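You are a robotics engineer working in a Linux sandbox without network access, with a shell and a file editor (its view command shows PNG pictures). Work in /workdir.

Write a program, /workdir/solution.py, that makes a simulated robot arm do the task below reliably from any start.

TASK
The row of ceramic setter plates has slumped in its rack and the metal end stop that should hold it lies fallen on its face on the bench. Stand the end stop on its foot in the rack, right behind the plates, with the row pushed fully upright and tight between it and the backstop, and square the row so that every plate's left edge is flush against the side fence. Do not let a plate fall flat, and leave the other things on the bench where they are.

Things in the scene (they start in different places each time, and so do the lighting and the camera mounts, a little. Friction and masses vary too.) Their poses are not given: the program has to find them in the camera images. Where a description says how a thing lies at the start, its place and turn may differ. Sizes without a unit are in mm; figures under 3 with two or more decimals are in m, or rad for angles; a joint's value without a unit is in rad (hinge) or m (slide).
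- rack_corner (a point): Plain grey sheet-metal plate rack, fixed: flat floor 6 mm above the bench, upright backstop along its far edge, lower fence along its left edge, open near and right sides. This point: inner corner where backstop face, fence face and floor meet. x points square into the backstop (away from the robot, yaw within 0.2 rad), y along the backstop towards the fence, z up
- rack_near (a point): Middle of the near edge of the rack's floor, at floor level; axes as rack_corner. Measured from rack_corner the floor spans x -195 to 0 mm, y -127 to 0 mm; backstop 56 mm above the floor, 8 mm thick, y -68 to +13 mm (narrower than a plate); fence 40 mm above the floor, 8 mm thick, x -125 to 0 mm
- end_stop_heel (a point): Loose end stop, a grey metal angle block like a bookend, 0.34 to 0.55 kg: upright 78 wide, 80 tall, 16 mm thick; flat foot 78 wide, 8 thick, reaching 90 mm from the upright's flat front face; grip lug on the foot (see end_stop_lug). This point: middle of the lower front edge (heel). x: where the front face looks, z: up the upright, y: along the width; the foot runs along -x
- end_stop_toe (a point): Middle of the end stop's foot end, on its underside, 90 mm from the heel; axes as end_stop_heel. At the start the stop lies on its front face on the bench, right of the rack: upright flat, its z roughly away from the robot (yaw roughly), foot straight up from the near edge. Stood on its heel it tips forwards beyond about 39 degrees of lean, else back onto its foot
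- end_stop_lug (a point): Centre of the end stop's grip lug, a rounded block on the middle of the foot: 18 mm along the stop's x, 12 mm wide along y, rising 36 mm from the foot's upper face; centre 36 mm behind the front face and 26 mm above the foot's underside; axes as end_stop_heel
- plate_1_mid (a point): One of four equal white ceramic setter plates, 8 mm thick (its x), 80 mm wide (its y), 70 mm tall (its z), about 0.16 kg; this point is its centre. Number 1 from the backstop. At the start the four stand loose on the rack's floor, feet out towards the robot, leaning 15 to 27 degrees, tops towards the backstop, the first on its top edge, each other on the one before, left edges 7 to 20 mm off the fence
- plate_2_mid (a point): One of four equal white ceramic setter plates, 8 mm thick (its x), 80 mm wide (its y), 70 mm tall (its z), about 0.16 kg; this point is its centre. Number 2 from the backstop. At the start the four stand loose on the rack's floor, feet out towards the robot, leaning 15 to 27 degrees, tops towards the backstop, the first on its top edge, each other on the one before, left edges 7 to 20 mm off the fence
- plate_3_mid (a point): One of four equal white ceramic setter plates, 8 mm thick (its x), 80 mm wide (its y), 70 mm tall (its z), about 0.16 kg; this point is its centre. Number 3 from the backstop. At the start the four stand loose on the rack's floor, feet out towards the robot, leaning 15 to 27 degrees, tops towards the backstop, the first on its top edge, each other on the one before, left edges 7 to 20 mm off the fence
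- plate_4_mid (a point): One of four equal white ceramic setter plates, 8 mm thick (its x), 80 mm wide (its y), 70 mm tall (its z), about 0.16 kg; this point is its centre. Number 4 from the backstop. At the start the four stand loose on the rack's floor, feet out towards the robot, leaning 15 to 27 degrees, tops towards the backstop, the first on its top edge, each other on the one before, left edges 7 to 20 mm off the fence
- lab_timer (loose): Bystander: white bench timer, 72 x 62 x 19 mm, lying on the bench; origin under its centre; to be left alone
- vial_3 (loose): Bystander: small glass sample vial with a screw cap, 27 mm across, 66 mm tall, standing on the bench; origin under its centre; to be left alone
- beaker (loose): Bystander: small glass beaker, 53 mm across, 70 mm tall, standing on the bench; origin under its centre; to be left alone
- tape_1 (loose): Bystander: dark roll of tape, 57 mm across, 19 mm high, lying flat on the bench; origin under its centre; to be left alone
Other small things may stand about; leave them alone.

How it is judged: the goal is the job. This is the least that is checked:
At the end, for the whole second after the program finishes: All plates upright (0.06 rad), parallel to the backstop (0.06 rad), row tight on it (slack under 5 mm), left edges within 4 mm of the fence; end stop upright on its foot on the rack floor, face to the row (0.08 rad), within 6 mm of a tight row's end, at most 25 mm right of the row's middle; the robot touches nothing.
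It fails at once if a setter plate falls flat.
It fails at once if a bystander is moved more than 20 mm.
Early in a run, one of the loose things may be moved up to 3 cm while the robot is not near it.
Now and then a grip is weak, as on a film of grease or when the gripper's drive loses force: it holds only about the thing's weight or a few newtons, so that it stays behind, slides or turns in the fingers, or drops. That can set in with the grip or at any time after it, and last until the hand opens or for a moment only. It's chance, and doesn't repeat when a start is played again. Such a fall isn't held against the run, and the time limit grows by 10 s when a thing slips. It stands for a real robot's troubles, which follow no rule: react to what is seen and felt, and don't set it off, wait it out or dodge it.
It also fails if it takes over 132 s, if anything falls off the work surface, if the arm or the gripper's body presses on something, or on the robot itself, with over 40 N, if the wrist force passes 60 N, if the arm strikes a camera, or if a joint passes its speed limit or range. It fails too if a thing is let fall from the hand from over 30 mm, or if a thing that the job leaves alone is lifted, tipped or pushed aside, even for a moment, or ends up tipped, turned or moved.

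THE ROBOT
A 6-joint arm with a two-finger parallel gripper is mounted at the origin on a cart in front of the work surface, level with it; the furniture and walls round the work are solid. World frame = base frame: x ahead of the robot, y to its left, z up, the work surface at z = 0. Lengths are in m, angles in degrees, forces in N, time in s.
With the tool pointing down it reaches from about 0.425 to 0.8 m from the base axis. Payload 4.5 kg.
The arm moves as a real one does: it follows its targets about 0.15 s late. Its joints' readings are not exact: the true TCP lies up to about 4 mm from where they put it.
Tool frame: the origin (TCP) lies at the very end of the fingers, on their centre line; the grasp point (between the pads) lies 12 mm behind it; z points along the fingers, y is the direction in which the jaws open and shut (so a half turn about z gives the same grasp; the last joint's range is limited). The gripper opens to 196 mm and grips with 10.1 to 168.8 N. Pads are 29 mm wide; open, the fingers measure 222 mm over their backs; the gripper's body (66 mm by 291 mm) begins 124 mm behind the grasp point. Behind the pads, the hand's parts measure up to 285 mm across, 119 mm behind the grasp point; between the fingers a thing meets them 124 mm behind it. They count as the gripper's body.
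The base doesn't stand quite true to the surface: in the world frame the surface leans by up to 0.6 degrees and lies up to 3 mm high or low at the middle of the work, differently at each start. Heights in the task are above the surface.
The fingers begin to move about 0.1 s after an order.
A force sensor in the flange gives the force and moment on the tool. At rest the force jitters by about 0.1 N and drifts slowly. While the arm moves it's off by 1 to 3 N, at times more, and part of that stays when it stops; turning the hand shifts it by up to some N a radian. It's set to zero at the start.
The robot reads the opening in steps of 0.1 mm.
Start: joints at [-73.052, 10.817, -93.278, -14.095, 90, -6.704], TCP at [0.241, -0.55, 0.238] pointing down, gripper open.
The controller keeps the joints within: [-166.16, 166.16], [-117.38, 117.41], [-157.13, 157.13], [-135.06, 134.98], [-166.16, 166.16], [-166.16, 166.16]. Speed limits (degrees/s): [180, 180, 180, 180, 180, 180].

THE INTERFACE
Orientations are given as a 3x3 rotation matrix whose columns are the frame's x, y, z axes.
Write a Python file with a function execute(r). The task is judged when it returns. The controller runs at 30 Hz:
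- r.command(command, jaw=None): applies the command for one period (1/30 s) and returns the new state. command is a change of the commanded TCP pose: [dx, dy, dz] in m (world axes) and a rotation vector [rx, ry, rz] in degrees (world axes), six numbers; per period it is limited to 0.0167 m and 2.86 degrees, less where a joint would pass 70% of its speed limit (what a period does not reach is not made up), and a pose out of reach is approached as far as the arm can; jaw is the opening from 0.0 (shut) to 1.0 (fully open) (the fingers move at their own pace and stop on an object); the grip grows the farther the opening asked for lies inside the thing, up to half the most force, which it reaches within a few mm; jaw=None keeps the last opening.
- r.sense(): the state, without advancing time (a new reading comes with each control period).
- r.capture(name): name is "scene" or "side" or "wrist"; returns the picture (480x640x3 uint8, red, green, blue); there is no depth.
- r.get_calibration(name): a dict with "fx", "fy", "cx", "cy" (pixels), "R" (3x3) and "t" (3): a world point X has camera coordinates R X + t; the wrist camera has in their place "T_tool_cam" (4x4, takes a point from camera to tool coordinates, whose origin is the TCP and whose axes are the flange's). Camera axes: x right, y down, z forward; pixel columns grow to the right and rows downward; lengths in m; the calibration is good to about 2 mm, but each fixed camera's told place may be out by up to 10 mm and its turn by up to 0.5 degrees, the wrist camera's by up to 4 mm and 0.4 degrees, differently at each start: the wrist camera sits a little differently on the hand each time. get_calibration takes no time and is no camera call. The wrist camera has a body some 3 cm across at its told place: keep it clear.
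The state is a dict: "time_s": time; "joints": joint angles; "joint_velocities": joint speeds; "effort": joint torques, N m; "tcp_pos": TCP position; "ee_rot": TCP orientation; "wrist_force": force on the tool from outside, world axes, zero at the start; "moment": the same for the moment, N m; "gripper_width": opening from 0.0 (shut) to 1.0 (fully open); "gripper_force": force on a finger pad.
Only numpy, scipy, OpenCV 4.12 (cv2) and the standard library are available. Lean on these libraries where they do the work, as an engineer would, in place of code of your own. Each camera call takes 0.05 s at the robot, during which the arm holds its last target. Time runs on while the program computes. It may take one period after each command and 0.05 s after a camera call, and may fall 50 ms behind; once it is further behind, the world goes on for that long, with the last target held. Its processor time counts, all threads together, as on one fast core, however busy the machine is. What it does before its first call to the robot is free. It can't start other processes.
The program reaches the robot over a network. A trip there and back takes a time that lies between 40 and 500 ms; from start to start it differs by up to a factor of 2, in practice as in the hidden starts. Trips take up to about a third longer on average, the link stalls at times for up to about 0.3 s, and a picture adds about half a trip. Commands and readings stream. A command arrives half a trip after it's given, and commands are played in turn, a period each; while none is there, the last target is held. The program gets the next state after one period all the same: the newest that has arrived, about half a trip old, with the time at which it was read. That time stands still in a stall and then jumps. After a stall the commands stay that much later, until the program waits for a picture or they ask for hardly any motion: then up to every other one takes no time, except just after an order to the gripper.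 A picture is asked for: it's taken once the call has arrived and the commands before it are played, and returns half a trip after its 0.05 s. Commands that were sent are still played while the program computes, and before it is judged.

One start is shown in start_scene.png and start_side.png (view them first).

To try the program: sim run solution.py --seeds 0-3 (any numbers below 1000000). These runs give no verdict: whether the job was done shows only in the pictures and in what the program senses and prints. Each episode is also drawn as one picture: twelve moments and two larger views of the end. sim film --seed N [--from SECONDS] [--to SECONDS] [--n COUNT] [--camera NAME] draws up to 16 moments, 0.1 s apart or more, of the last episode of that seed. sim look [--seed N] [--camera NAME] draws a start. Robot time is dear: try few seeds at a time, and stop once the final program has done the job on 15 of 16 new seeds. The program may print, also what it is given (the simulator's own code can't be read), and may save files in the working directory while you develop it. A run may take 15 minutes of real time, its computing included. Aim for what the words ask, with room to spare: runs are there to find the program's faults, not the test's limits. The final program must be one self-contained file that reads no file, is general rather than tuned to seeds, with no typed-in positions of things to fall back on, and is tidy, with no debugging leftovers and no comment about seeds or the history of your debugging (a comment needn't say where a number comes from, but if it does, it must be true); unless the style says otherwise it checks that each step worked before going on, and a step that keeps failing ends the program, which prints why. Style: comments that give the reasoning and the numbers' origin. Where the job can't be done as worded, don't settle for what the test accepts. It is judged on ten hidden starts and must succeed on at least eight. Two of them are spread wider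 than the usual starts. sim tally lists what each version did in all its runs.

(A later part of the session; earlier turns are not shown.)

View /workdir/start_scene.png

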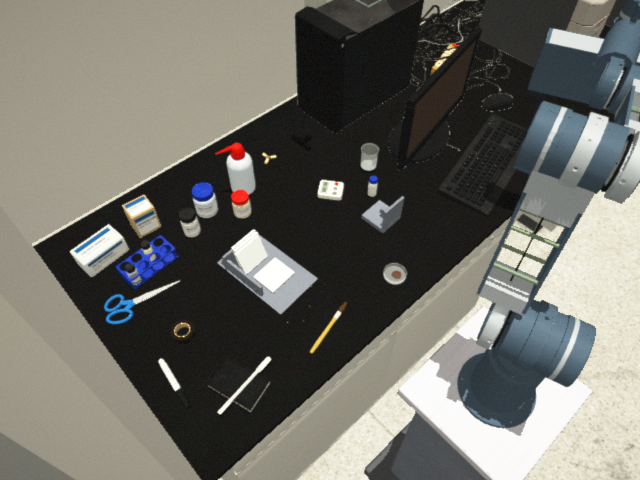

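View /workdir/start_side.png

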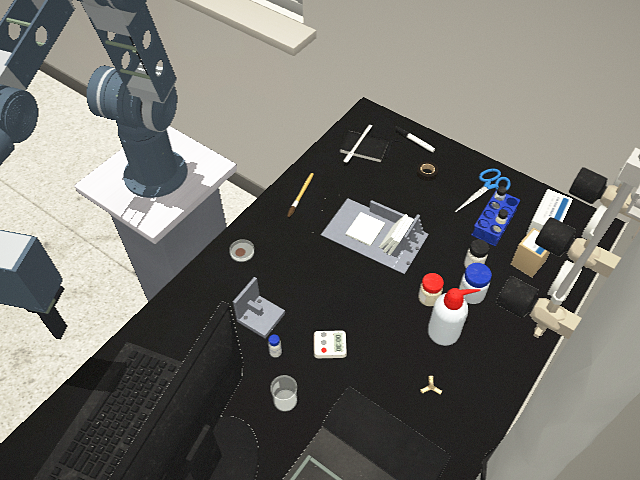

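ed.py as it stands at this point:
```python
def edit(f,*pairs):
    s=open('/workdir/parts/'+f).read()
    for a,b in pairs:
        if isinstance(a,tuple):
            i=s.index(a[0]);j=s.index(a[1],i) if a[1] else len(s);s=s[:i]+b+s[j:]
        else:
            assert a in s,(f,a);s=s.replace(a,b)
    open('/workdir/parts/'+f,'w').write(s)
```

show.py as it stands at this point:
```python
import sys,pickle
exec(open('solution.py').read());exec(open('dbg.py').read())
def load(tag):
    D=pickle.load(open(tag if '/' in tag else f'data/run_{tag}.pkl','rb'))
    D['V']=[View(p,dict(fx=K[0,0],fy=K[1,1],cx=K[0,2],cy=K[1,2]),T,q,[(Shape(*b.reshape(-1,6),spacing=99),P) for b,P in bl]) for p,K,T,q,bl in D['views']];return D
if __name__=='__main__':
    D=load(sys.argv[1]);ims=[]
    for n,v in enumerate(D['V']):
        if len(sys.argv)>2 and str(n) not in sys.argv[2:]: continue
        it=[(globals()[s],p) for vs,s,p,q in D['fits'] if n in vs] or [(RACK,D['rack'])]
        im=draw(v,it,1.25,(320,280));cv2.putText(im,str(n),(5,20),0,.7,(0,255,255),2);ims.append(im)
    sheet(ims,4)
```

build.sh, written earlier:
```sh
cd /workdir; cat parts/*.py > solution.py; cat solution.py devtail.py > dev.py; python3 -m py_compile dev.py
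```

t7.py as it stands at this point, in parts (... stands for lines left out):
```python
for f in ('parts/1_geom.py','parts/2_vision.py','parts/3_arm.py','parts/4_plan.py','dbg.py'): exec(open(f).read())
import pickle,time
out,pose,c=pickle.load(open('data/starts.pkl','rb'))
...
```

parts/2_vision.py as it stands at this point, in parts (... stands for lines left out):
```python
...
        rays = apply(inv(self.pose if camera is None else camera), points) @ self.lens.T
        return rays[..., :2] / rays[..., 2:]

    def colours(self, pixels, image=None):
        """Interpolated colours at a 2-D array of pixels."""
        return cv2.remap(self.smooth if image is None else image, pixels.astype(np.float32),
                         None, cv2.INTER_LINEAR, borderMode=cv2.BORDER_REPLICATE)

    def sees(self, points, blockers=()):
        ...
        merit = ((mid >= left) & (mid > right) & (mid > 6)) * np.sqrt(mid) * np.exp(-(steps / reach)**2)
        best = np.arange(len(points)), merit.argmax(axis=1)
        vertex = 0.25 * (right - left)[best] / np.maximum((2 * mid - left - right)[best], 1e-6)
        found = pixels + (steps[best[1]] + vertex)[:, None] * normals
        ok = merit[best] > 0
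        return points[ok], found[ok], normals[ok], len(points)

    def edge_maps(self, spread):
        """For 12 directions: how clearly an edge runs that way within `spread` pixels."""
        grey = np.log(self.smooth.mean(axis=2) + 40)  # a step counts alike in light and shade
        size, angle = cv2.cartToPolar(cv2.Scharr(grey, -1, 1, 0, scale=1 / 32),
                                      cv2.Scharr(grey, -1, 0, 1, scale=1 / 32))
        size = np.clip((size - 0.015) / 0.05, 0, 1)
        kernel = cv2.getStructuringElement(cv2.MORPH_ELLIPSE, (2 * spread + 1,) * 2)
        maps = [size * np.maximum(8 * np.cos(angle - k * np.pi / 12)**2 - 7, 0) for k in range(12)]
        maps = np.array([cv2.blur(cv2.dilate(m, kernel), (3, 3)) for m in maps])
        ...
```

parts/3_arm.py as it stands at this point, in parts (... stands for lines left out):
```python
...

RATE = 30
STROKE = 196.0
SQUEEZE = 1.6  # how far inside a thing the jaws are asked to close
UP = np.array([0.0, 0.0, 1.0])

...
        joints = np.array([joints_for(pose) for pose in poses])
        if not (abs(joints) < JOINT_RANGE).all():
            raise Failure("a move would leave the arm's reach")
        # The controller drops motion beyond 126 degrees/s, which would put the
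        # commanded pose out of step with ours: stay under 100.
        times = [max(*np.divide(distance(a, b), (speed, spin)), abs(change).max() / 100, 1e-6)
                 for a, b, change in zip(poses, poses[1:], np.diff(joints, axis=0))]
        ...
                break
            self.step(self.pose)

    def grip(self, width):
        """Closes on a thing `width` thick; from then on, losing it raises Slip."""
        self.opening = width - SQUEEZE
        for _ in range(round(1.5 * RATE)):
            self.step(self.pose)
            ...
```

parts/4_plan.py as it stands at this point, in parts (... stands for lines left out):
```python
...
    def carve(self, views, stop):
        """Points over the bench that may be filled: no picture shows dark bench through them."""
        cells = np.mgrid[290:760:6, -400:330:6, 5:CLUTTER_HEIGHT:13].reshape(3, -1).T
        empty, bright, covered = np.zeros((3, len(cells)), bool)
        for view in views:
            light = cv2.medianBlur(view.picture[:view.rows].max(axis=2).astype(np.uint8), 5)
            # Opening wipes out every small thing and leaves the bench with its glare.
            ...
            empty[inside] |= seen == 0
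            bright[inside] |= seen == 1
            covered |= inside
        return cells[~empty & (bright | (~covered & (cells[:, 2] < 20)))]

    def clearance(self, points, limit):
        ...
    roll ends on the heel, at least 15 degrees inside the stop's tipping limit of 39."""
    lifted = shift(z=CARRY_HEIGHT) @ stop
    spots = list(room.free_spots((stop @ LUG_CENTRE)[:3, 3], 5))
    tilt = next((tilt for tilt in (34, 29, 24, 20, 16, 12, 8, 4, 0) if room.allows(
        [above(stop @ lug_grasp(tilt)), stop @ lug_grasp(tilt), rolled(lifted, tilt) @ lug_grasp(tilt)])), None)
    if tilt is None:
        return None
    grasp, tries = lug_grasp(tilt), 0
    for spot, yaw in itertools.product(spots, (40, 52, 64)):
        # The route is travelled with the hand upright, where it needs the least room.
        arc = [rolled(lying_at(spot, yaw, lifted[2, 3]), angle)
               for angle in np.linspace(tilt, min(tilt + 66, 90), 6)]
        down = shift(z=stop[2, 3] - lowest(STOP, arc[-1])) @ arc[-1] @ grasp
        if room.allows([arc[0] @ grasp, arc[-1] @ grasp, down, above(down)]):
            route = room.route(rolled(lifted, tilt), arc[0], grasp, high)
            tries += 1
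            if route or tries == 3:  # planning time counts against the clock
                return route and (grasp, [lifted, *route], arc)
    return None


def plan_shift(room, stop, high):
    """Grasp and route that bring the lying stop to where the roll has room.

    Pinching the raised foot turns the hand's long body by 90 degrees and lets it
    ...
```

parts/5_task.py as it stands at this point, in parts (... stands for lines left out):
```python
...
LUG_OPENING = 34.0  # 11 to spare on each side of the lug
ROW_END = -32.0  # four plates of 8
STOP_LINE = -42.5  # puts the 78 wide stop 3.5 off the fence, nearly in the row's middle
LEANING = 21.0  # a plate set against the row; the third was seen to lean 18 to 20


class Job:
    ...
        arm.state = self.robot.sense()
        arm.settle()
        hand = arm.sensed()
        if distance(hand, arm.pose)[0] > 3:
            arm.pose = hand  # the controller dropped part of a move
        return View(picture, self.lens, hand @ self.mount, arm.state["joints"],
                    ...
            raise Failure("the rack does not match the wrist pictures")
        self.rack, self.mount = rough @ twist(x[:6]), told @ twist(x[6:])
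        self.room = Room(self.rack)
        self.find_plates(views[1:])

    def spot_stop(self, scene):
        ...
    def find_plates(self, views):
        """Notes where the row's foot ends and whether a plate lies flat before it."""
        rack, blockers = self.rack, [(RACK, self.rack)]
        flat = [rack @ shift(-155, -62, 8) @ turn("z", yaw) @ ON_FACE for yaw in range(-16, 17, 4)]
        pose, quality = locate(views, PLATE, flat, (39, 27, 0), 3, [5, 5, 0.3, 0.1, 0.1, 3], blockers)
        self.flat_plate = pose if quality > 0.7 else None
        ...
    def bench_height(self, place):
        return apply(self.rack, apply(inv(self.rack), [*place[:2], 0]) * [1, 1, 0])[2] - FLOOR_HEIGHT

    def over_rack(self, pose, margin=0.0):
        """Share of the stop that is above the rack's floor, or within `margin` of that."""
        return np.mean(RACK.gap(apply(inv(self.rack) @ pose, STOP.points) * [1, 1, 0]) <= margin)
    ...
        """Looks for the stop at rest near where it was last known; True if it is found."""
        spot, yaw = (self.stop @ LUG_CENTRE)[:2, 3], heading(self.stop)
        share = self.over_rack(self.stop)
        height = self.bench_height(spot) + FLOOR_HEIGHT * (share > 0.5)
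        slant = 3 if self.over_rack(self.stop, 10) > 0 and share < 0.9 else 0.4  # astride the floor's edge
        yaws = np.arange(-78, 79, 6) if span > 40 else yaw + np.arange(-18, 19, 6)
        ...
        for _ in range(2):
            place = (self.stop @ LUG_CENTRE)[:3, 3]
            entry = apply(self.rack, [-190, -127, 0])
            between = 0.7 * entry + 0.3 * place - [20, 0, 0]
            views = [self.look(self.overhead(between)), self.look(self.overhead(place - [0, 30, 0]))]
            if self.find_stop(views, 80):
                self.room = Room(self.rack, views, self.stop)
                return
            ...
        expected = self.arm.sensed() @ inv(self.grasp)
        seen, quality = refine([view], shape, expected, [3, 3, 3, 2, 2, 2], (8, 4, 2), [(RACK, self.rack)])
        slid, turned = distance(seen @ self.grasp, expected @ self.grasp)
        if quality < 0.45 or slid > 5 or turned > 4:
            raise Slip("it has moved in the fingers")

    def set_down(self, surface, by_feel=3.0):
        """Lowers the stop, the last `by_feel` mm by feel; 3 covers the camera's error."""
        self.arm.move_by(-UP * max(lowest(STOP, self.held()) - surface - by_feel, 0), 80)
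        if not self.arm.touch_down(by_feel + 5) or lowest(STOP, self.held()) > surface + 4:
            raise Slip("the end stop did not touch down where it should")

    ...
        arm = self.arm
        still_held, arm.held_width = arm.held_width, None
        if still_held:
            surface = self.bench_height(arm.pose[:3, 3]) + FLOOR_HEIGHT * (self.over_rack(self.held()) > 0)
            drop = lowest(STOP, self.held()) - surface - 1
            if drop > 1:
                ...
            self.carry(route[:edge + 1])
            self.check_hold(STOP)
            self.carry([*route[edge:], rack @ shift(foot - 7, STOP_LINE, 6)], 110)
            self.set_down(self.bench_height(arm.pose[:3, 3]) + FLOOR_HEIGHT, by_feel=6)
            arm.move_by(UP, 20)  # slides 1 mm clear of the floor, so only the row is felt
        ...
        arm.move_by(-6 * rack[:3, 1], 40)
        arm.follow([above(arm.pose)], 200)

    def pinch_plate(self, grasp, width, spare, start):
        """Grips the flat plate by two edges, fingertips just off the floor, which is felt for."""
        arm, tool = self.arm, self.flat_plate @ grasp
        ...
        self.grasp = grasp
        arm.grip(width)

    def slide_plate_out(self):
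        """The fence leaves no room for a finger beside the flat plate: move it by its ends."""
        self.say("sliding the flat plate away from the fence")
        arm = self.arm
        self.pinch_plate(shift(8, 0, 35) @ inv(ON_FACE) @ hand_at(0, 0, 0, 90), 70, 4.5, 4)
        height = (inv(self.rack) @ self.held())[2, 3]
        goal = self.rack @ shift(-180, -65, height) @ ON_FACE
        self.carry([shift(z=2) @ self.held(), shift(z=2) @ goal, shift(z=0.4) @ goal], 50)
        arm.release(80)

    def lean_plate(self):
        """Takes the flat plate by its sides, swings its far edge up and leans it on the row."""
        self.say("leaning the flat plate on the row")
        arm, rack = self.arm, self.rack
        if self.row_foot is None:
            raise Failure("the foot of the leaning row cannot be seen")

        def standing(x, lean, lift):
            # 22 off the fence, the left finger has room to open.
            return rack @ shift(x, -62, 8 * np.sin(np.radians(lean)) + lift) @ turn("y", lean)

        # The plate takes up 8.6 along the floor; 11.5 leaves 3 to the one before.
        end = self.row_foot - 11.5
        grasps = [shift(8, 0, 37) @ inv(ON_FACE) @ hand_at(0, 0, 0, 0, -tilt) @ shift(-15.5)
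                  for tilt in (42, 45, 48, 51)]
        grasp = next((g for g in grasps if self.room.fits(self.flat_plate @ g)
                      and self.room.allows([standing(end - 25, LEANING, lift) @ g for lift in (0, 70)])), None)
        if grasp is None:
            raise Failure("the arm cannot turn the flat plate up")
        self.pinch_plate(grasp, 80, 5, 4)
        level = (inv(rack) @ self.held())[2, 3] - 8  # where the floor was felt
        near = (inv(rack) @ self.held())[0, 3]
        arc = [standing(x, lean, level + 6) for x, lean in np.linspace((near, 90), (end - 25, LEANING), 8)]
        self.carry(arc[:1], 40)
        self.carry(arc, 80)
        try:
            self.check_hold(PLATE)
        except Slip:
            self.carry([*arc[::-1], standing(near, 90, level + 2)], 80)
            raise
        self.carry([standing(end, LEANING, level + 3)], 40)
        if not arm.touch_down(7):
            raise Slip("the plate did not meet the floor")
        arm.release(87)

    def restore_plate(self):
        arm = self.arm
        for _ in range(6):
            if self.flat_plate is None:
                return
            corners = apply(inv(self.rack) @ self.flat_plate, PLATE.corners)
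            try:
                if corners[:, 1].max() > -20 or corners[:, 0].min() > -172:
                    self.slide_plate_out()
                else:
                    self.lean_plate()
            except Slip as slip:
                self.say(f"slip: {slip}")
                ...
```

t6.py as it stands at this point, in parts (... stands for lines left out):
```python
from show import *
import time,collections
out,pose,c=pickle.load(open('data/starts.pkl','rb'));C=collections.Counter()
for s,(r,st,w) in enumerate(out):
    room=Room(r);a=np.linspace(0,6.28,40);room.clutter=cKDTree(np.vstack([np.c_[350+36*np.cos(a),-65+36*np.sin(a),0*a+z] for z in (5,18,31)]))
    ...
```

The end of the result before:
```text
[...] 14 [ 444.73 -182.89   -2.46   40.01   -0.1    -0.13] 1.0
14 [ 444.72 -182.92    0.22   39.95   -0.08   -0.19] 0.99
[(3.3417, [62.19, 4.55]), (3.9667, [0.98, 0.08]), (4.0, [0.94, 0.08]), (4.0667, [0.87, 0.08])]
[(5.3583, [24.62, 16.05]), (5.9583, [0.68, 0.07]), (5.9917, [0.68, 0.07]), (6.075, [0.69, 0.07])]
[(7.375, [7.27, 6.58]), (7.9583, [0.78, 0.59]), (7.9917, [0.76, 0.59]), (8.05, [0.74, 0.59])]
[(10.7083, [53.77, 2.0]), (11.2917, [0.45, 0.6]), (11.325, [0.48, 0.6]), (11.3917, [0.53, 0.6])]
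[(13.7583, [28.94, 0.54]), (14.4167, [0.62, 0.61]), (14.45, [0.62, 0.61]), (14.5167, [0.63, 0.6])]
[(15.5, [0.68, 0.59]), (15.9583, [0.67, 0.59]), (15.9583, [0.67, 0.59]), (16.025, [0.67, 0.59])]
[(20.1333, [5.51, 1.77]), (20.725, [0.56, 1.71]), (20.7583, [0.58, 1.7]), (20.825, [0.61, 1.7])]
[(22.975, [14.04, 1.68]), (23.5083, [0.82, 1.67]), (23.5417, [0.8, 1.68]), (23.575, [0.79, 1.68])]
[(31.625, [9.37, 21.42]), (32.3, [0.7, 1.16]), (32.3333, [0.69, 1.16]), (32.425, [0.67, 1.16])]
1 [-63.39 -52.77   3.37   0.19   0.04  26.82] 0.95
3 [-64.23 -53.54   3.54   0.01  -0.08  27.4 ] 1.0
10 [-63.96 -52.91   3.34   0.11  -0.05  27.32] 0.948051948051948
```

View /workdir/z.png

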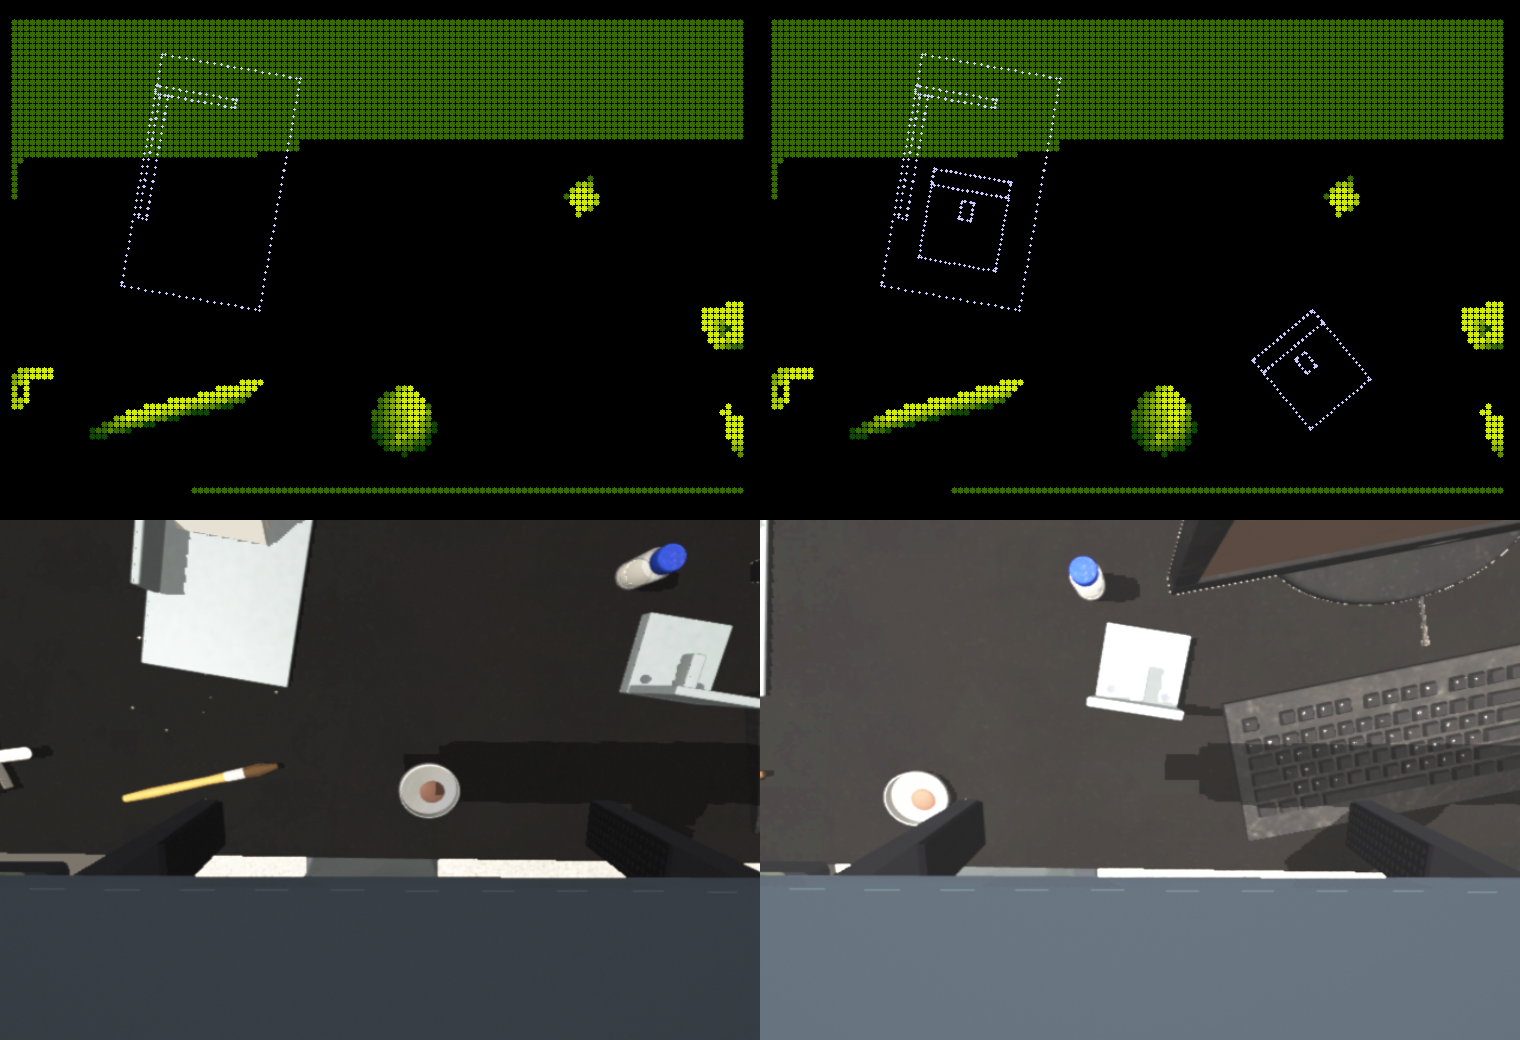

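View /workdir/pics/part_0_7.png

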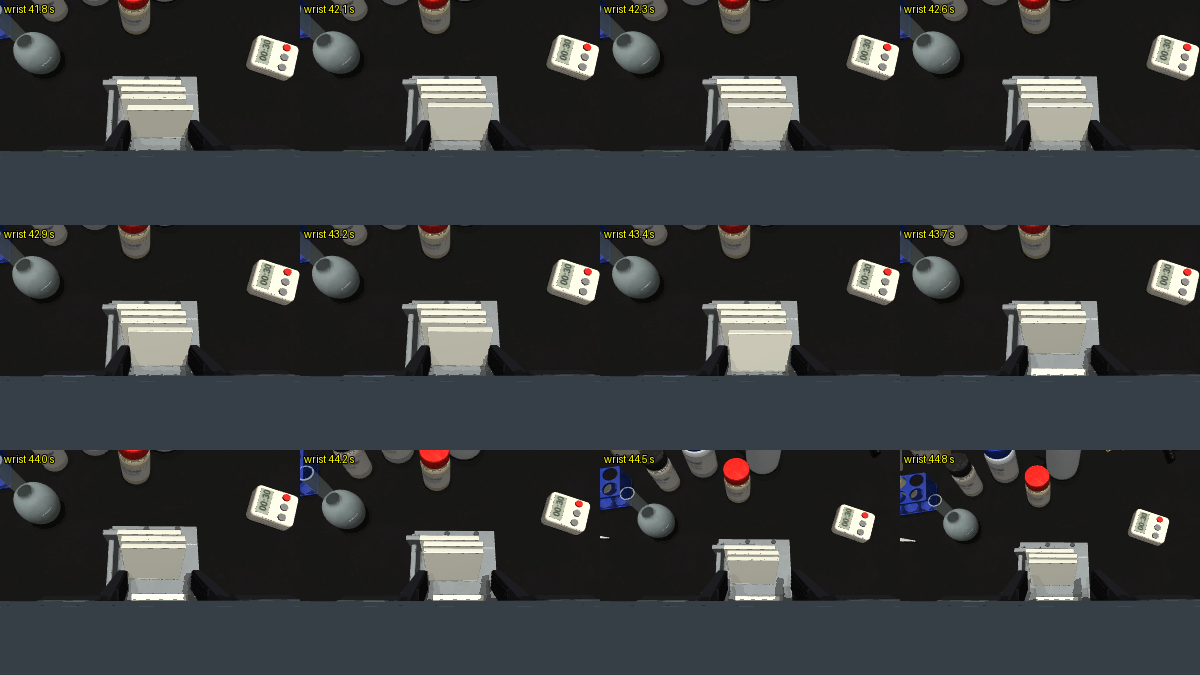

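```bash
cd /workdir; python3 - <<'E'
from ed import edit
edit('2_vision.py',
('''        found = pixels + (steps[best[1]] + vertex)[:, None] * normals
''','''        found = pixels + (steps[best[1]] + vertex)[:, None] * normals
        # An overexposed face bleeds into a dark background, by about 0.35 pixels as measured.
        sides = self.colours(found[:, None] + np.array([[-2.5], [2.5]]) * normals[:, None]).mean(axis=2)
        found += ((sides.max(axis=1) > 250) * 0.35 * (sides[:, 1] - sides[:, 0]) / 190)[:, None] * normals
'''),
(('        grey = np.log(','        kernel = cv2.getS'),'''        light = np.log(self.smooth + 40)  # a step counts alike in light and shade
        dx, dy = (cv2.Scharr(light, -1, *order, scale=1 / 32) for order in ((1, 0), (0, 1)))
        channel = (dx**2 + dy**2).argmax(axis=2)[..., None]  # plates and metal differ mostly in tint
        size, angle = cv2.cartToPolar(*(np.take_along_axis(d, channel, 2)[..., 0] for d in (dx, dy)))
        size = np.clip((size - 0.012) / 0.05, 0, 1)
'''),
('''    def colours(self, pixels, image=None):''','''    def colours(self, pixels):'''),
('''cv2.remap(self.smooth if image is None else image, pixels.astype(np.float32),
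                         None, cv2.INTER_LINEAR, borderMode''','''cv2.remap(self.smooth, pixels.astype(np.float32), None, cv2.INTER_LINEAR,
                         borderMode'''))
edit('3_arm.py',('spin=95.0','spin=82.0'),
('''        # The controller drops motion beyond 126 degrees/s, which would put the
        # commanded pose out of step with ours: stay under 100.''','''        # The controller drops motion beyond 500 mm/s, 86 degrees/s or 126 degrees/s
        # at a joint, which would put its commanded pose out of step with ours.'''),
('SQUEEZE = 1.6  # how far inside a thing the jaws are asked to close','SQUEEZE = 1.6  # how far inside a thing the jaws are asked to close; gives 57 N on the lug'),
('''    def grip(self, width):''','''    def grip(self, width, squeeze=SQUEEZE):'''),('width - SQUEEZE','width - squeeze'))
edit('4_plan.py',('''        empty, bright, covered = np.zeros((3, len(cells)), bool)
''','''        empty, bright = np.zeros((2, len(cells)), bool)
        covered = RACK.gap(apply(inv(self.rack), cells) * [1, 1, 0]) < 10
'''),
('''        return cells[~empty''','''        # Bench that no picture covers is closed to the low-carried stop.
        return cells[~empty'''),
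(('    tilt = next((tilt for tilt in (34','def plan_shift'),'''    tilt = next((tilt for tilt in (34, 29, 24, 20, 16, 12, 8, 4, 0)
                 if room.allows([above(stop @ lug_grasp(tilt)), stop @ lug_grasp(tilt)])), None)
    if tilt is None:
        return None
    grasp, tries = lug_grasp(tilt), 0
    # If it can, the hand comes upright before it sets off, as it then needs the least room.
    first = tilt if room.allows([lifted @ grasp, rolled(lifted, tilt) @ grasp]) else 0
    for spot, yaw in itertools.product(spots, (40, 52, 64)):
        arc = [rolled(lying_at(spot, yaw, lifted[2, 3]), angle)
               for angle in np.linspace(first, min(tilt + 66, 90), 6)]
        down = shift(z=stop[2, 3] - lowest(STOP, arc[-1])) @ arc[-1] @ grasp
        if room.allows([arc[0] @ grasp, arc[-1] @ grasp, down, above(down)]):
            route = room.route(rolled(lifted, first), arc[0], grasp, high)
            tries += 1
            if route or tries == 3:  # planning time counts against the clock
                return route and (grasp, [lifted, *route], arc)
    return None


'''))
edit('5_task.py',
('LEANING = 21.0  # a plate set against the row; the third was seen to lean 18 to 20\n',''),
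('''        if distance(hand, arm.pose)[0] > 3:''','''        far, wide = distance(hand, arm.pose)
        if far > 2.5 or wide > 0.5:'''),
('self.find_plates(views[1:])','self.find_plates(views[:2])'),
(('        flat = [rack @ shift(-155','    def over_rack'),'''        flat = [rack @ shift(-153, -59, 8) @ turn("z", yaw) @ ON_FACE for yaw in range(-16, 17, 4)]
        pose, quality = locate(views, PLATE, flat, (33, 18, 0), 3, [5, 5, 0.3, 0.1, 0.1, 3], blockers)
        self.flat_plate = pose if quality > 0.72 else None
        # Whatever its lean, the last plate's top was seen about 23 from the backstop in a row
        # of three and 31 in a row of four; that tells it from the plates behind it.
        top = -31 if self.flat_plate is None else -23
        leaning = [rack @ shift(top - 70 * np.sin(np.radians(lean)), -56, 8 * np.sin(np.radians(lean)))
                   @ turn("y", lean) for lean in range(0, 39, 2)]
        pose, quality = locate(views, PLATE, leaning, (4, 16, 0), 2, [3, 5, 0.3, 0.1, 2, 1], blockers, (3, 2))
        self.row_foot = (inv(rack) @ pose)[0, 3] if quality > 0.7 else None

    def surface(self, place, in_rack=False):
        """Height of the rack's floor at a place, or of the bench as seen beside the rack."""
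        local = np.clip(apply(inv(self.rack), [*place[:2], 0]), (-195, -127, 0), 0)
        return apply(self.rack, local)[2] - (0 if in_rack else FLOOR_HEIGHT)

'''),
('self.bench_height(spot) + FLOOR_HEIGHT * (share > 0.5)','self.surface(spot, in_rack=share > 0.5)'),
('self.bench_height(arm.pose[:3, 3]) + FLOOR_HEIGHT * (self.over_rack(self.held()) > 0)','self.surface(arm.pose[:3, 3], in_rack=self.over_rack(self.held()) > 0)'),
('self.bench_height(arm.pose[:3, 3]) + FLOOR_HEIGHT','self.surface(arm.pose[:3, 3], in_rack=True)'),
('0.3 * place - [20, 0, 0]','0.3 * place'),
('if self.find_stop(views, 80):','if self.find_stop(views[1:], 80):  # it is measured best in mid-picture'),
('''        if quality < 0.45 or slid > 5 or turned > 4:
            raise Slip("it has moved in the fingers")
''','''        if quality < 0.7 or slid > 7 or turned > 4.5:  # firm grips read up to 5 and 2.5
            raise Slip("it has moved in the fingers")
        # From this close its place in the hand is known better than before the grip.
        centre = shape.points.mean(axis=0)
        self.grasp = shift(*(centre - apply(inv(expected) @ seen, centre))) @ self.grasp
'''),
('self.arm.touch_down(by_feel + 5)','self.arm.touch_down(by_feel + 7)'),
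(('    def pinch_plate','    def slide_plate_out'),'''    def pinch_plate(self, grasp, width):
        """Grips the flat plate by two edges, fingertips just off the floor, which is felt for."""
        arm, tool = self.arm, self.flat_plate @ grasp
        arm.opening = width + 9  # centres a finger in the 20 or so between flat plate and row
        self.travel(shift(z=110) @ tool)
        arm.follow([shift(z=16) @ tool], 200)
        arm.follow([shift(z=2.5) @ tool], 30)
        if not arm.touch_down(7):
            raise Slip("the fingertips did not meet the rack's floor")
        arm.move_by(0.6 * UP, 20)
        self.grasp = grasp
        arm.grip(width, squeeze=2.2)  # so small a contact sinks 1 mm into the pads

'''),
('hand_at(0, 0, 0, 90), 70, 4.5, 4)','hand_at(0, 0, 0, 90), 70)'),
(('    def lean_plate','    def restore_plate'),'''    def lean_plate(self):
        """Takes the flat plate by its sides, swings its far edge up and sets it on the row.

        Where a plate has slid flat the floor is slippery, and it slides again if it is
        left at the row's lean. So it is used to push the row up to about 11 degrees."""
        self.say("setting the flat plate on the row")
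        arm, rack = self.arm, self.rack
        # 8 for the plate's thickness and 5 to spare; three plates were seen to end by -52.
        start = (-56 if self.row_foot is None else self.row_foot) - 13

        def standing(x, lean, lift):
            # 22 off the fence, the left finger has room to open.
            return rack @ shift(x, -62, 8 * np.sin(np.radians(lean)) + lift) @ turn("y", lean)

        # Only the fingertips' corners reach the flat plate; by touch they lie 12.5 off centre.
        corner = shift(8, 0, 31) @ inv(ON_FACE)
        for lean, tilt in itertools.product((11, 14, 17, 20), (42, 45, 48, 51)):
            grasp = corner @ hand_at(0, 0, 0, pitch=-tilt) @ shift(-12.5)
            if (self.room.allows([shift(z=z) @ self.flat_plate @ grasp for z in (0, 110)])
                    and self.room.allows([standing(start, lean, lift) @ grasp for lift in (0, 100)])):
                break
        else:
            raise Failure("the arm cannot turn the flat plate up")
        self.pinch_plate(grasp, 80)
        near, _, top = (inv(rack) @ self.held())[:3, 3]
        floor = top - 8.6  # where it was felt
        arc = [standing(x, angle, floor + 5) for x, angle in np.linspace((near, 90), (start, lean), 8)]
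        self.carry(arc[:1], 40)
        self.carry(arc, 100)
        try:
            self.check_hold(PLATE)
        except Slip:
            if arm.held_width:
                self.carry([*arc[::-1], standing(near, 90, floor + 2)], 100)
            raise
        arm.move_by(-2 * UP, 20)
        if not arm.touch_down(8):
            raise Slip("the plate did not meet the floor")
        arm.move_by(0.8 * UP, 20)
        # At 11 degrees, four plates put the last one's middle plane at -33.4 at the grip's height.
        way = -33.4 - apply(inv(rack) @ self.held(), [4, 0, 31])[0]
        arm.press(rack[:3, 0], way, force=9.0, lead=1.6, free=way - 3)
        arm.move_by(-0.6 * UP, 20)
        arm.release(87)

'''))
E
sh build.sh; cat > t11.py <<'E'
from show import *
import time
out,pose,c=pickle.load(open('data/starts.pkl','rb'))
J=Job.__new__(Job);cl=[]
def pl(v,u,z):
    C=v.pose;d=C[:3,:3]@inv(v.lens)@np.r_[u,1];return C[:3,3]+d*(z-C[2,3])/d[2]
for s,(r,st,w) in enumerate(out):
    v=View(w,c,pose);p=J.spot_stop([v])
    r2,q=locate([v],RACK,[shift(650,150,6)@turn('z',y) for y in range(-21,22,3)],(140,240,0),5,[10,10,2,.3,.3,3],reaches=(3,2))
    if max(distance(p,st))>4 or max(distance(r,r2))>4: print(s,six(p),six(st),distance(r,r2))
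    W=w.astype(int);f=[]
    for m,z in (((W[...,2]>W[...,0]+70),60),((W[...,0]>W[...,1]+70),19)):
        m[:140]=m[240:]=0;m[:,:275]=m[:,440:]=0;y,x=np.nonzero(m);f.append(pl(v,(np.median(x),np.median(y)),z)[:2])
    cl.append(f)
cl=np.array(cl);print(np.nanmin(cl,0),np.nanmax(cl,0));pickle.dump(cl,open('data/clutter.pkl','wb'))
for tag,sets in (('683_171',[[1,2],[1],[3]]),('664_94',[[1,2],[1],[3]]),('660_137',[[1,2],[7],[9],[10],[12]])):
    D=load(tag);J.rack=D['rack']
    for ii in sets: t=time.time();J.find_plates([D['V'][i] for i in ii]);print(tag,ii,J.row_foot,J.flat_plate is not None,round(time.time()-t,2))
    for vs,s,p,q in D['fits']:
        if s=='STOP' and p[2,3]<8 and vs!=[0]: print('   z',vs,six(refine([D['V'][vs[-1]]],STOP,p,[10,10,3,.3,.3,5])[0]))
E
OMP_NUM_THREADS=1 python3 t11.py; sim film --seed 2 --from 0 --to 15 --n 16 --camera side
```

```text
23 [ 355.13 -228.06   -0.    -65.34    0.12   90.11] [ 359.04 -220.68   -0.21  -58.66   -0.14   89.94] (np.float64(0.0), np.float64(0.0))
33 [ 421.27 -203.55   -0.24    5.3     0.02   89.81] [ 421.83 -199.99   -0.29    1.21   -0.01   89.94] (np.float64(0.0), np.float64(0.0))
61 [ 539.02 -172.54    0.15    0.79    0.04   89.86] [ 539.79 -168.74    0.01   -4.25   -0.01   89.94] (np.float64(0.0), np.float64(0.0))
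[[ 456.92 -363.94]
 [ 557.99 -234.11]] [[635.67 -99.58]
 [845.72 -47.69]]
683_171 [1, 2] -62.17382770233098 False 0.32
683_171 [1] -63.24497341548408 False 0.16
683_171 [3] -63.39889241182652 False 0.17
   z [7, 8] [ 463.5  -283.51   -0.01   -9.2    -0.06   90.05]
   z [11] [ 416.77 -229.08   -0.46   -7.32    0.03   90.37]
   z [14] [ 444.71 -182.98   -0.38   39.99   -0.06   -0.23]
   z [16] [645.19 135.2    8.28 -10.26   0.45   0.33]
664_94 [1, 2] -63.52344884811305 False 0.23
664_94 [1] -63.40760800579142 False 0.14
664_94 [3] -64.1461636524092 False 0.14
   z [4, 5] [ 360.33 -247.27    4.3   -11.83   -0.06   89.93]
   z [8] [ 409.15 -162.33    5.09   51.74    0.05    0.07]
660_137 [1, 2] -50.230823093143954 True 0.25
660_137 [7] -50.471576899199476 True 0.13
660_137 [9] -51.34332979325234 True 0.13
660_137 [10] -50.103371121293776 True 0.14
660_137 [12] -50.35571896817305 True 0.14
picture: /workdir/pics/part_1_2.png
```

View /workdir/pics/part_1_2.png

```bash
cd /workdir; cat > t6.py <<'E'
from show import *
import time,collections
out,pose,c=pickle.load(open('data/starts.pkl','rb'));C=collections.Counter();cl=pickle.load(open('data/clutter.pkl','rb'))
cells=np.mgrid[290:760:6,-400:330:6,5:75:13].reshape(3,-1).T
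def cone(c,r,k): return np.hypot(*(cells[:,:2]-c).T)<r-k*np.maximum(cells[:,2]-18,0)
rng=np.random.default_rng(0)
for rep in range(3):
  for s,(r,st,w) in enumerate(out):
    if rep: st=shift(*rng.uniform(-30,30,2))@st@turn('x',rng.uniform(-15,15))
    m=cone((350,-65),36,.3)|cone(cl[s][0],17,0)|cone(cl[s][1],45,.3)
    if STOP.gap(apply(inv(st),cells[m])).min()<8: C['overlap']+=1;continue
    room=Room(r);room.clutter=cKDTree(cells[m]);t=time.time();seq=[];st0=st
    for n in range(3):
        for k in itertools.product((False,True),(plan_roll,plan_shift)):
            p=k[1](room,st,k[0])
            if p: break
        if not p: seq.append('NONE');break
        seq.append(k[1].__name__[5:]+'H'*k[0])
        if k[1] is plan_shift: st=shift(z=-20)@p[1][-1];continue
        e=p[2][-1];st=shift(*e[:2,3],20)@turn('z',heading(e));en=r@shift(-87,-58,14)
        seq.append('in' if room.route(st,en,lug_grasp(90),False) else 'inH' if room.route(st,en,lug_grasp(90),True) else 'NONE')
        if not room.allows([shift(z=-20)@st@lug_grasp(90),above(st@lug_grasp(90))]): seq.append('NOTAKE')
        break
    C[' '.join(seq)]+=1
    if 'NO' in ''.join(seq) or time.time()-t>1.5 or len(seq)>3 or seq[-1][0]!='i': print(rep,s,seq,six(st0)[[0,1,3]],six(st)[[0,1,3]],cl[s].round().ravel(),round(time.time()-t,2))
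print(C)
E
OMP_NUM_THREADS=1 python3 t6.py; sim run dev.py --seeds 7,4
```

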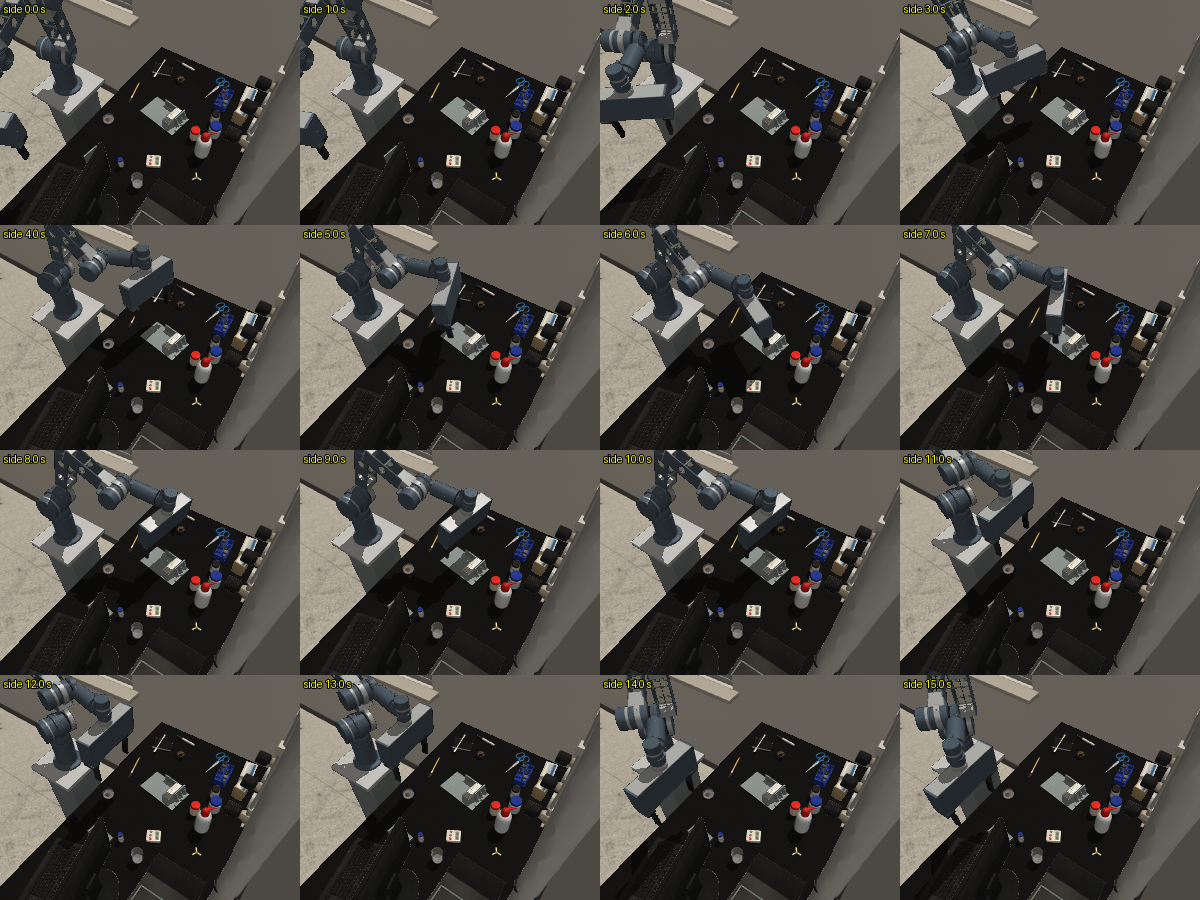

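```text
Counter({'roll in': 183, 'shift roll in': 21, 'shiftH roll in': 5, 'roll inH': 3, 'rollH in': 3, 'overlap': 1})
seed 7: ran (88.95 s, 2.19 s of it while the program computed)
  peaks (forces smoothed over 0.04 s; joint_speed as a share of its limit): {'wrist_N': 35.07, 'joint_speed': 0.55}
  printed:
       0.0 locate [0] RACK [649.6 143.1   4.9  -6.5   0.2   0. ] 0.92
       0.0 locate [0] STOP [ 391.4 -151.8   -0.5  -14.7    0.    90. ] 0.78
       7.9 bundle [11.32 -4.54  3.94 -0.19  0.24 -0.22 -1.82 -2.8  -0.18  0.03  0.27  0.43] 0.89
       7.9 locate [1, 2] PLATE ('rel', array([-139.6,  -49.8,    8.1,    0.2,   -0. ,   90. ])) 0.99
       7.9 locate [1, 2] PLATE ('rel', array([-50.4, -54.4,   3.6,   0.2,  -0.1,  23.3])) 1.0
    [  7.9 s] sliding the flat plate away from the fence
       11.3    13.6 press [-0. -0. -1.] True moved 2.3 of 7.0 tcp [-104.6  -49.7    0.3]
       19.6 locate [7] PLATE ('rel', array([-179.7,  -64.7,    7.8,   -0.1,    0. ,   90. ])) 1.0
       19.6 locate [7] PLATE ('rel', array([-50.2, -54.5,   3.2,  -0.1,   0.1,  23.6])) 1.0
    [ 19.6 s] setting the flat plate on the row
       22.7    25.0 press [-0. -0. -1.] True moved 2.0 of 7.0 tcp [-157.5  -64.8    9.1]
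       29.3 refine [8] PLATE [0.3 1.4 0.  0.6 0.5 0.5] 0.97 grip 40 78.7 [-3.9  2.1 -1.9]
       29.6    32.1 press [-0. -0. -1.] True moved 2.6 of 8.0 tcp [-58.7 -62.   24.3]
       32.5    35.7 press [ 1.  -0.1 -0. ] False moved 17.8 of 17.8 tcp [-40.9 -62.   25.1]
       39.4 locate [9] PLATE ('rel', array([-125.4,  -40.4,    8.1,   -0.1,   -0. ,   90. ])) 0.53
       39.4 locate [9] PLATE ('rel', array([-41.7, -62.6,   1.2,  -0.3,  -0. ,   8.4])) 1.0
       42.7 locate [11] STOP [ 402.7 -164.6    2.   -12.2   -0.    90.1] 0.97
    [ 42.7 s] rolling the end stop onto its foot, the last 0 degrees on its heel
       47.0 refine [12] STOP [ 1.1  0.7 -0.9 -0.1 -0.1  2.2] 0.96 grip 57 11.7 [-1.6  1.1 -4.6]
       51.0 refine [13] STOP [ 0.2 -0.  -1.   0.1 -0.1  0.1] 0.95 grip 57 11.7 [-6.8 -1.3 -5.4]
       51.5    54.6 press [-0. -0. -1.] True moved 5.1 of 10.0 tcp [-135.4 -264.8   17.6]
       58.8 locate [14] STOP ('rel', array([-118.6, -241.4,   -7.6,   58.5,   -0.2,   -0.1])) 0.98
       high route
    [ 58.8 s] carrying the end stop into the rack
       64.6 refine [15] STOP [ 1.   0.7 -2.2  0.1 -0.5 -0.1] 0.92 grip 56 11.7 [-4.5  0.2 -3.7]
       67.4    70.9 press [-0. -0. -1.] True moved 6.9 of 13.0 tcp [-85.7 -43.4  21.3]
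       71.3    74.3 press [ 1.  -0.1 -0. ] True moved 17.2 of 25.7 tcp [-68.5 -43.4  22.3]
       78.0 refine [16] RACK [-0.1 -0.2 -0.   0.1 -0.   0. ] 0.97 grip 0 120.0 [-3.7  1.3 -0.5]
       78.0 locate [16] STOP ('rel', array([-31.1, -43.5,  -2.7,  -0. ,  -0.1,  -0.2])) 0.95
    [ 78.0 s] slack -0.9 mm, stop askew 0.3 degrees, gaps to the fence [ 8.  13.  10.2 22.8] mm
    [ 78.0 s] squaring the row
       79.9    84.5 press [0.1 1.  0. ] True moved 28.2 of 33.8 tcp [-13.5 -93.5  16. ]
       87.3 refine [17] RACK [-0.4  0.3 -0.   0.1 -0.   0. ] 0.9 grip 0 120.0 [-3.7  1.2 -0.6]
       87.3 locate [17] STOP ('rel', array([-31.4, -42.9,  -2.5,   0. ,   0. ,  -0.3])) 0.93
    [ 87.3 s] slack -1.0 mm, stop askew 0.3 degrees, gaps to the fence [-0.2 -0.2 -0.2 -0.2] mm
    [ 87.3 s] done: the row is upright, tight and against the fence
       press peaks [30, 12, 8, 9, 14, 12, 34, 18] tag 660_137
seed 4: ran (68.47 s, 2.1 s of it while the program computed)
  peaks (forces smoothed over 0.04 s; joint_speed as a share of its limit): {'wrist_N': 30.0, 'joint_speed': 0.55}
  printed:
       0.0 locate [0] RACK [705.4 129.8   6.1  -9.2  -0.2   0. ] 0.92
       0.0 locate [0] STOP [ 446.5 -139.5   -0.1  -38.1   -0.1   90. ] 0.96
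       7.7 bundle [ 3.5  -2.25  2.75 -0.28  0.43 -0.71 -3.06 -1.23 -3.96 -0.1   0.36  0.37] 0.95
       7.7 locate [1, 2] PLATE ('rel', array([-134.5,  -42.9,    8.3,    1. ,    0. ,   90. ])) 0.37
       7.7 locate [1, 2] PLATE ('rel', array([-62.7, -48.1,   4.1,   0.3,  -0.3,  26. ])) 0.91
       11.3 locate [8] STOP [ 465.2 -148.4    5.1  -37.8   -0.4   90.1] 0.97
    [ 11.3 s] rolling the end stop onto its foot, the last 0 degrees on its heel
       15.7 refine [9] STOP [-0.8  0.4 -1.7 -0.2 -0.1  2. ] 1.0 grip 57 11.7 [ 2.6 -1.8 -5.8]
       19.8 refine [10] STOP [ 0.5 -0.1 -0.8 -0.3 -0.2 -0.1] 0.96 grip 57 11.7 [ 4.8 -1.  -5.4]
       20.4    22.6 press [-0. -0. -1.] True moved 2.8 of 10.0 tcp [-223.5 -385.9   19.5]
       26.5 locate [11] STOP [ 443.9 -198.9    4.8   39.5   -0.1    0.7] 0.96
    [ 26.5 s] carrying the end stop into the rack
       32.3 refine [12] STOP [-2.5  0.6 -4.2  0.  -0.2  4.5] 1.0 grip 56 11.7 [ 4.4 -2.1 -4.7]
    [ 32.3 s] slip: it has moved in the fingers
       32.3    35.5 press [-0. -0. -1.] True moved 16.4 of 18.0 tcp [-164.3 -190.3   16.6]
       40.0 locate [14] STOP ('rel', array([-131.7, -180.4,   -6.2,   19.6,    0. ,   -0.5])) 0.97
    [ 40.0 s] carrying the end stop into the rack
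       44.5 refine [15] STOP [-0.4  0.7 -1.9  0.2 -0.2  0.7] 0.98 grip 56 11.7 [ 4.5 -1.4 -4.4]
       46.6    50.0 press [-0. -0. -1.] True moved 6.2 of 13.0 tcp [-105.5  -43.2   21.3]
       50.4    54.6 press [ 1.  -0.2 -0. ] True moved 38.8 of 46.6 tcp [-66.7 -43.2  22.3]
       58.3 refine [16] RACK [ 0.1 -0.5  0.1  0.1 -0.   0. ] 0.97 grip 0 120.0 [ 4.8 -1.5 -0.2]
       58.3 locate [16] STOP ('rel', array([-31.6, -43.1,   0.2,   1. ,   0.2,  -0.1])) 0.95
    [ 58.3 s] slack -0.2 mm, stop askew 0.9 degrees, gaps to the fence [14.5 12.5  9.5  8. ] mm
    [ 58.3 s] squaring the row
       60.3    64.0 press [ 0.2  1.  -0. ] True moved 24.8 of 31.0 tcp [-13.5 -94.2  16. ]
       66.8 refine [17] RACK [ 0.  -0.2 -0.  -0.1 -0.   0. ] 0.91 grip 0 120.0 [ 5.1 -1.7  0. ]
       66.8 locate [17] STOP ('rel', array([-30.9, -42.4,  -1.8,   0.2,   0.2,  -0. ])) 0.96
    [ 66.8 s] slack -1.1 mm, stop askew 0.3 degrees, gaps to the fence [-0.2 -0.2 -0.2 -0.2] mm
    [ 66.8 s] done: the row is upright, tight and against the fence
       press peaks [17, 14, 12, 31, 17] tag 708_127
seed 4 drawn, picture: /workdir/pics/film_9_4.png
seed 7 drawn, picture: /workdir/pics/film_9_7.png
2 run
```

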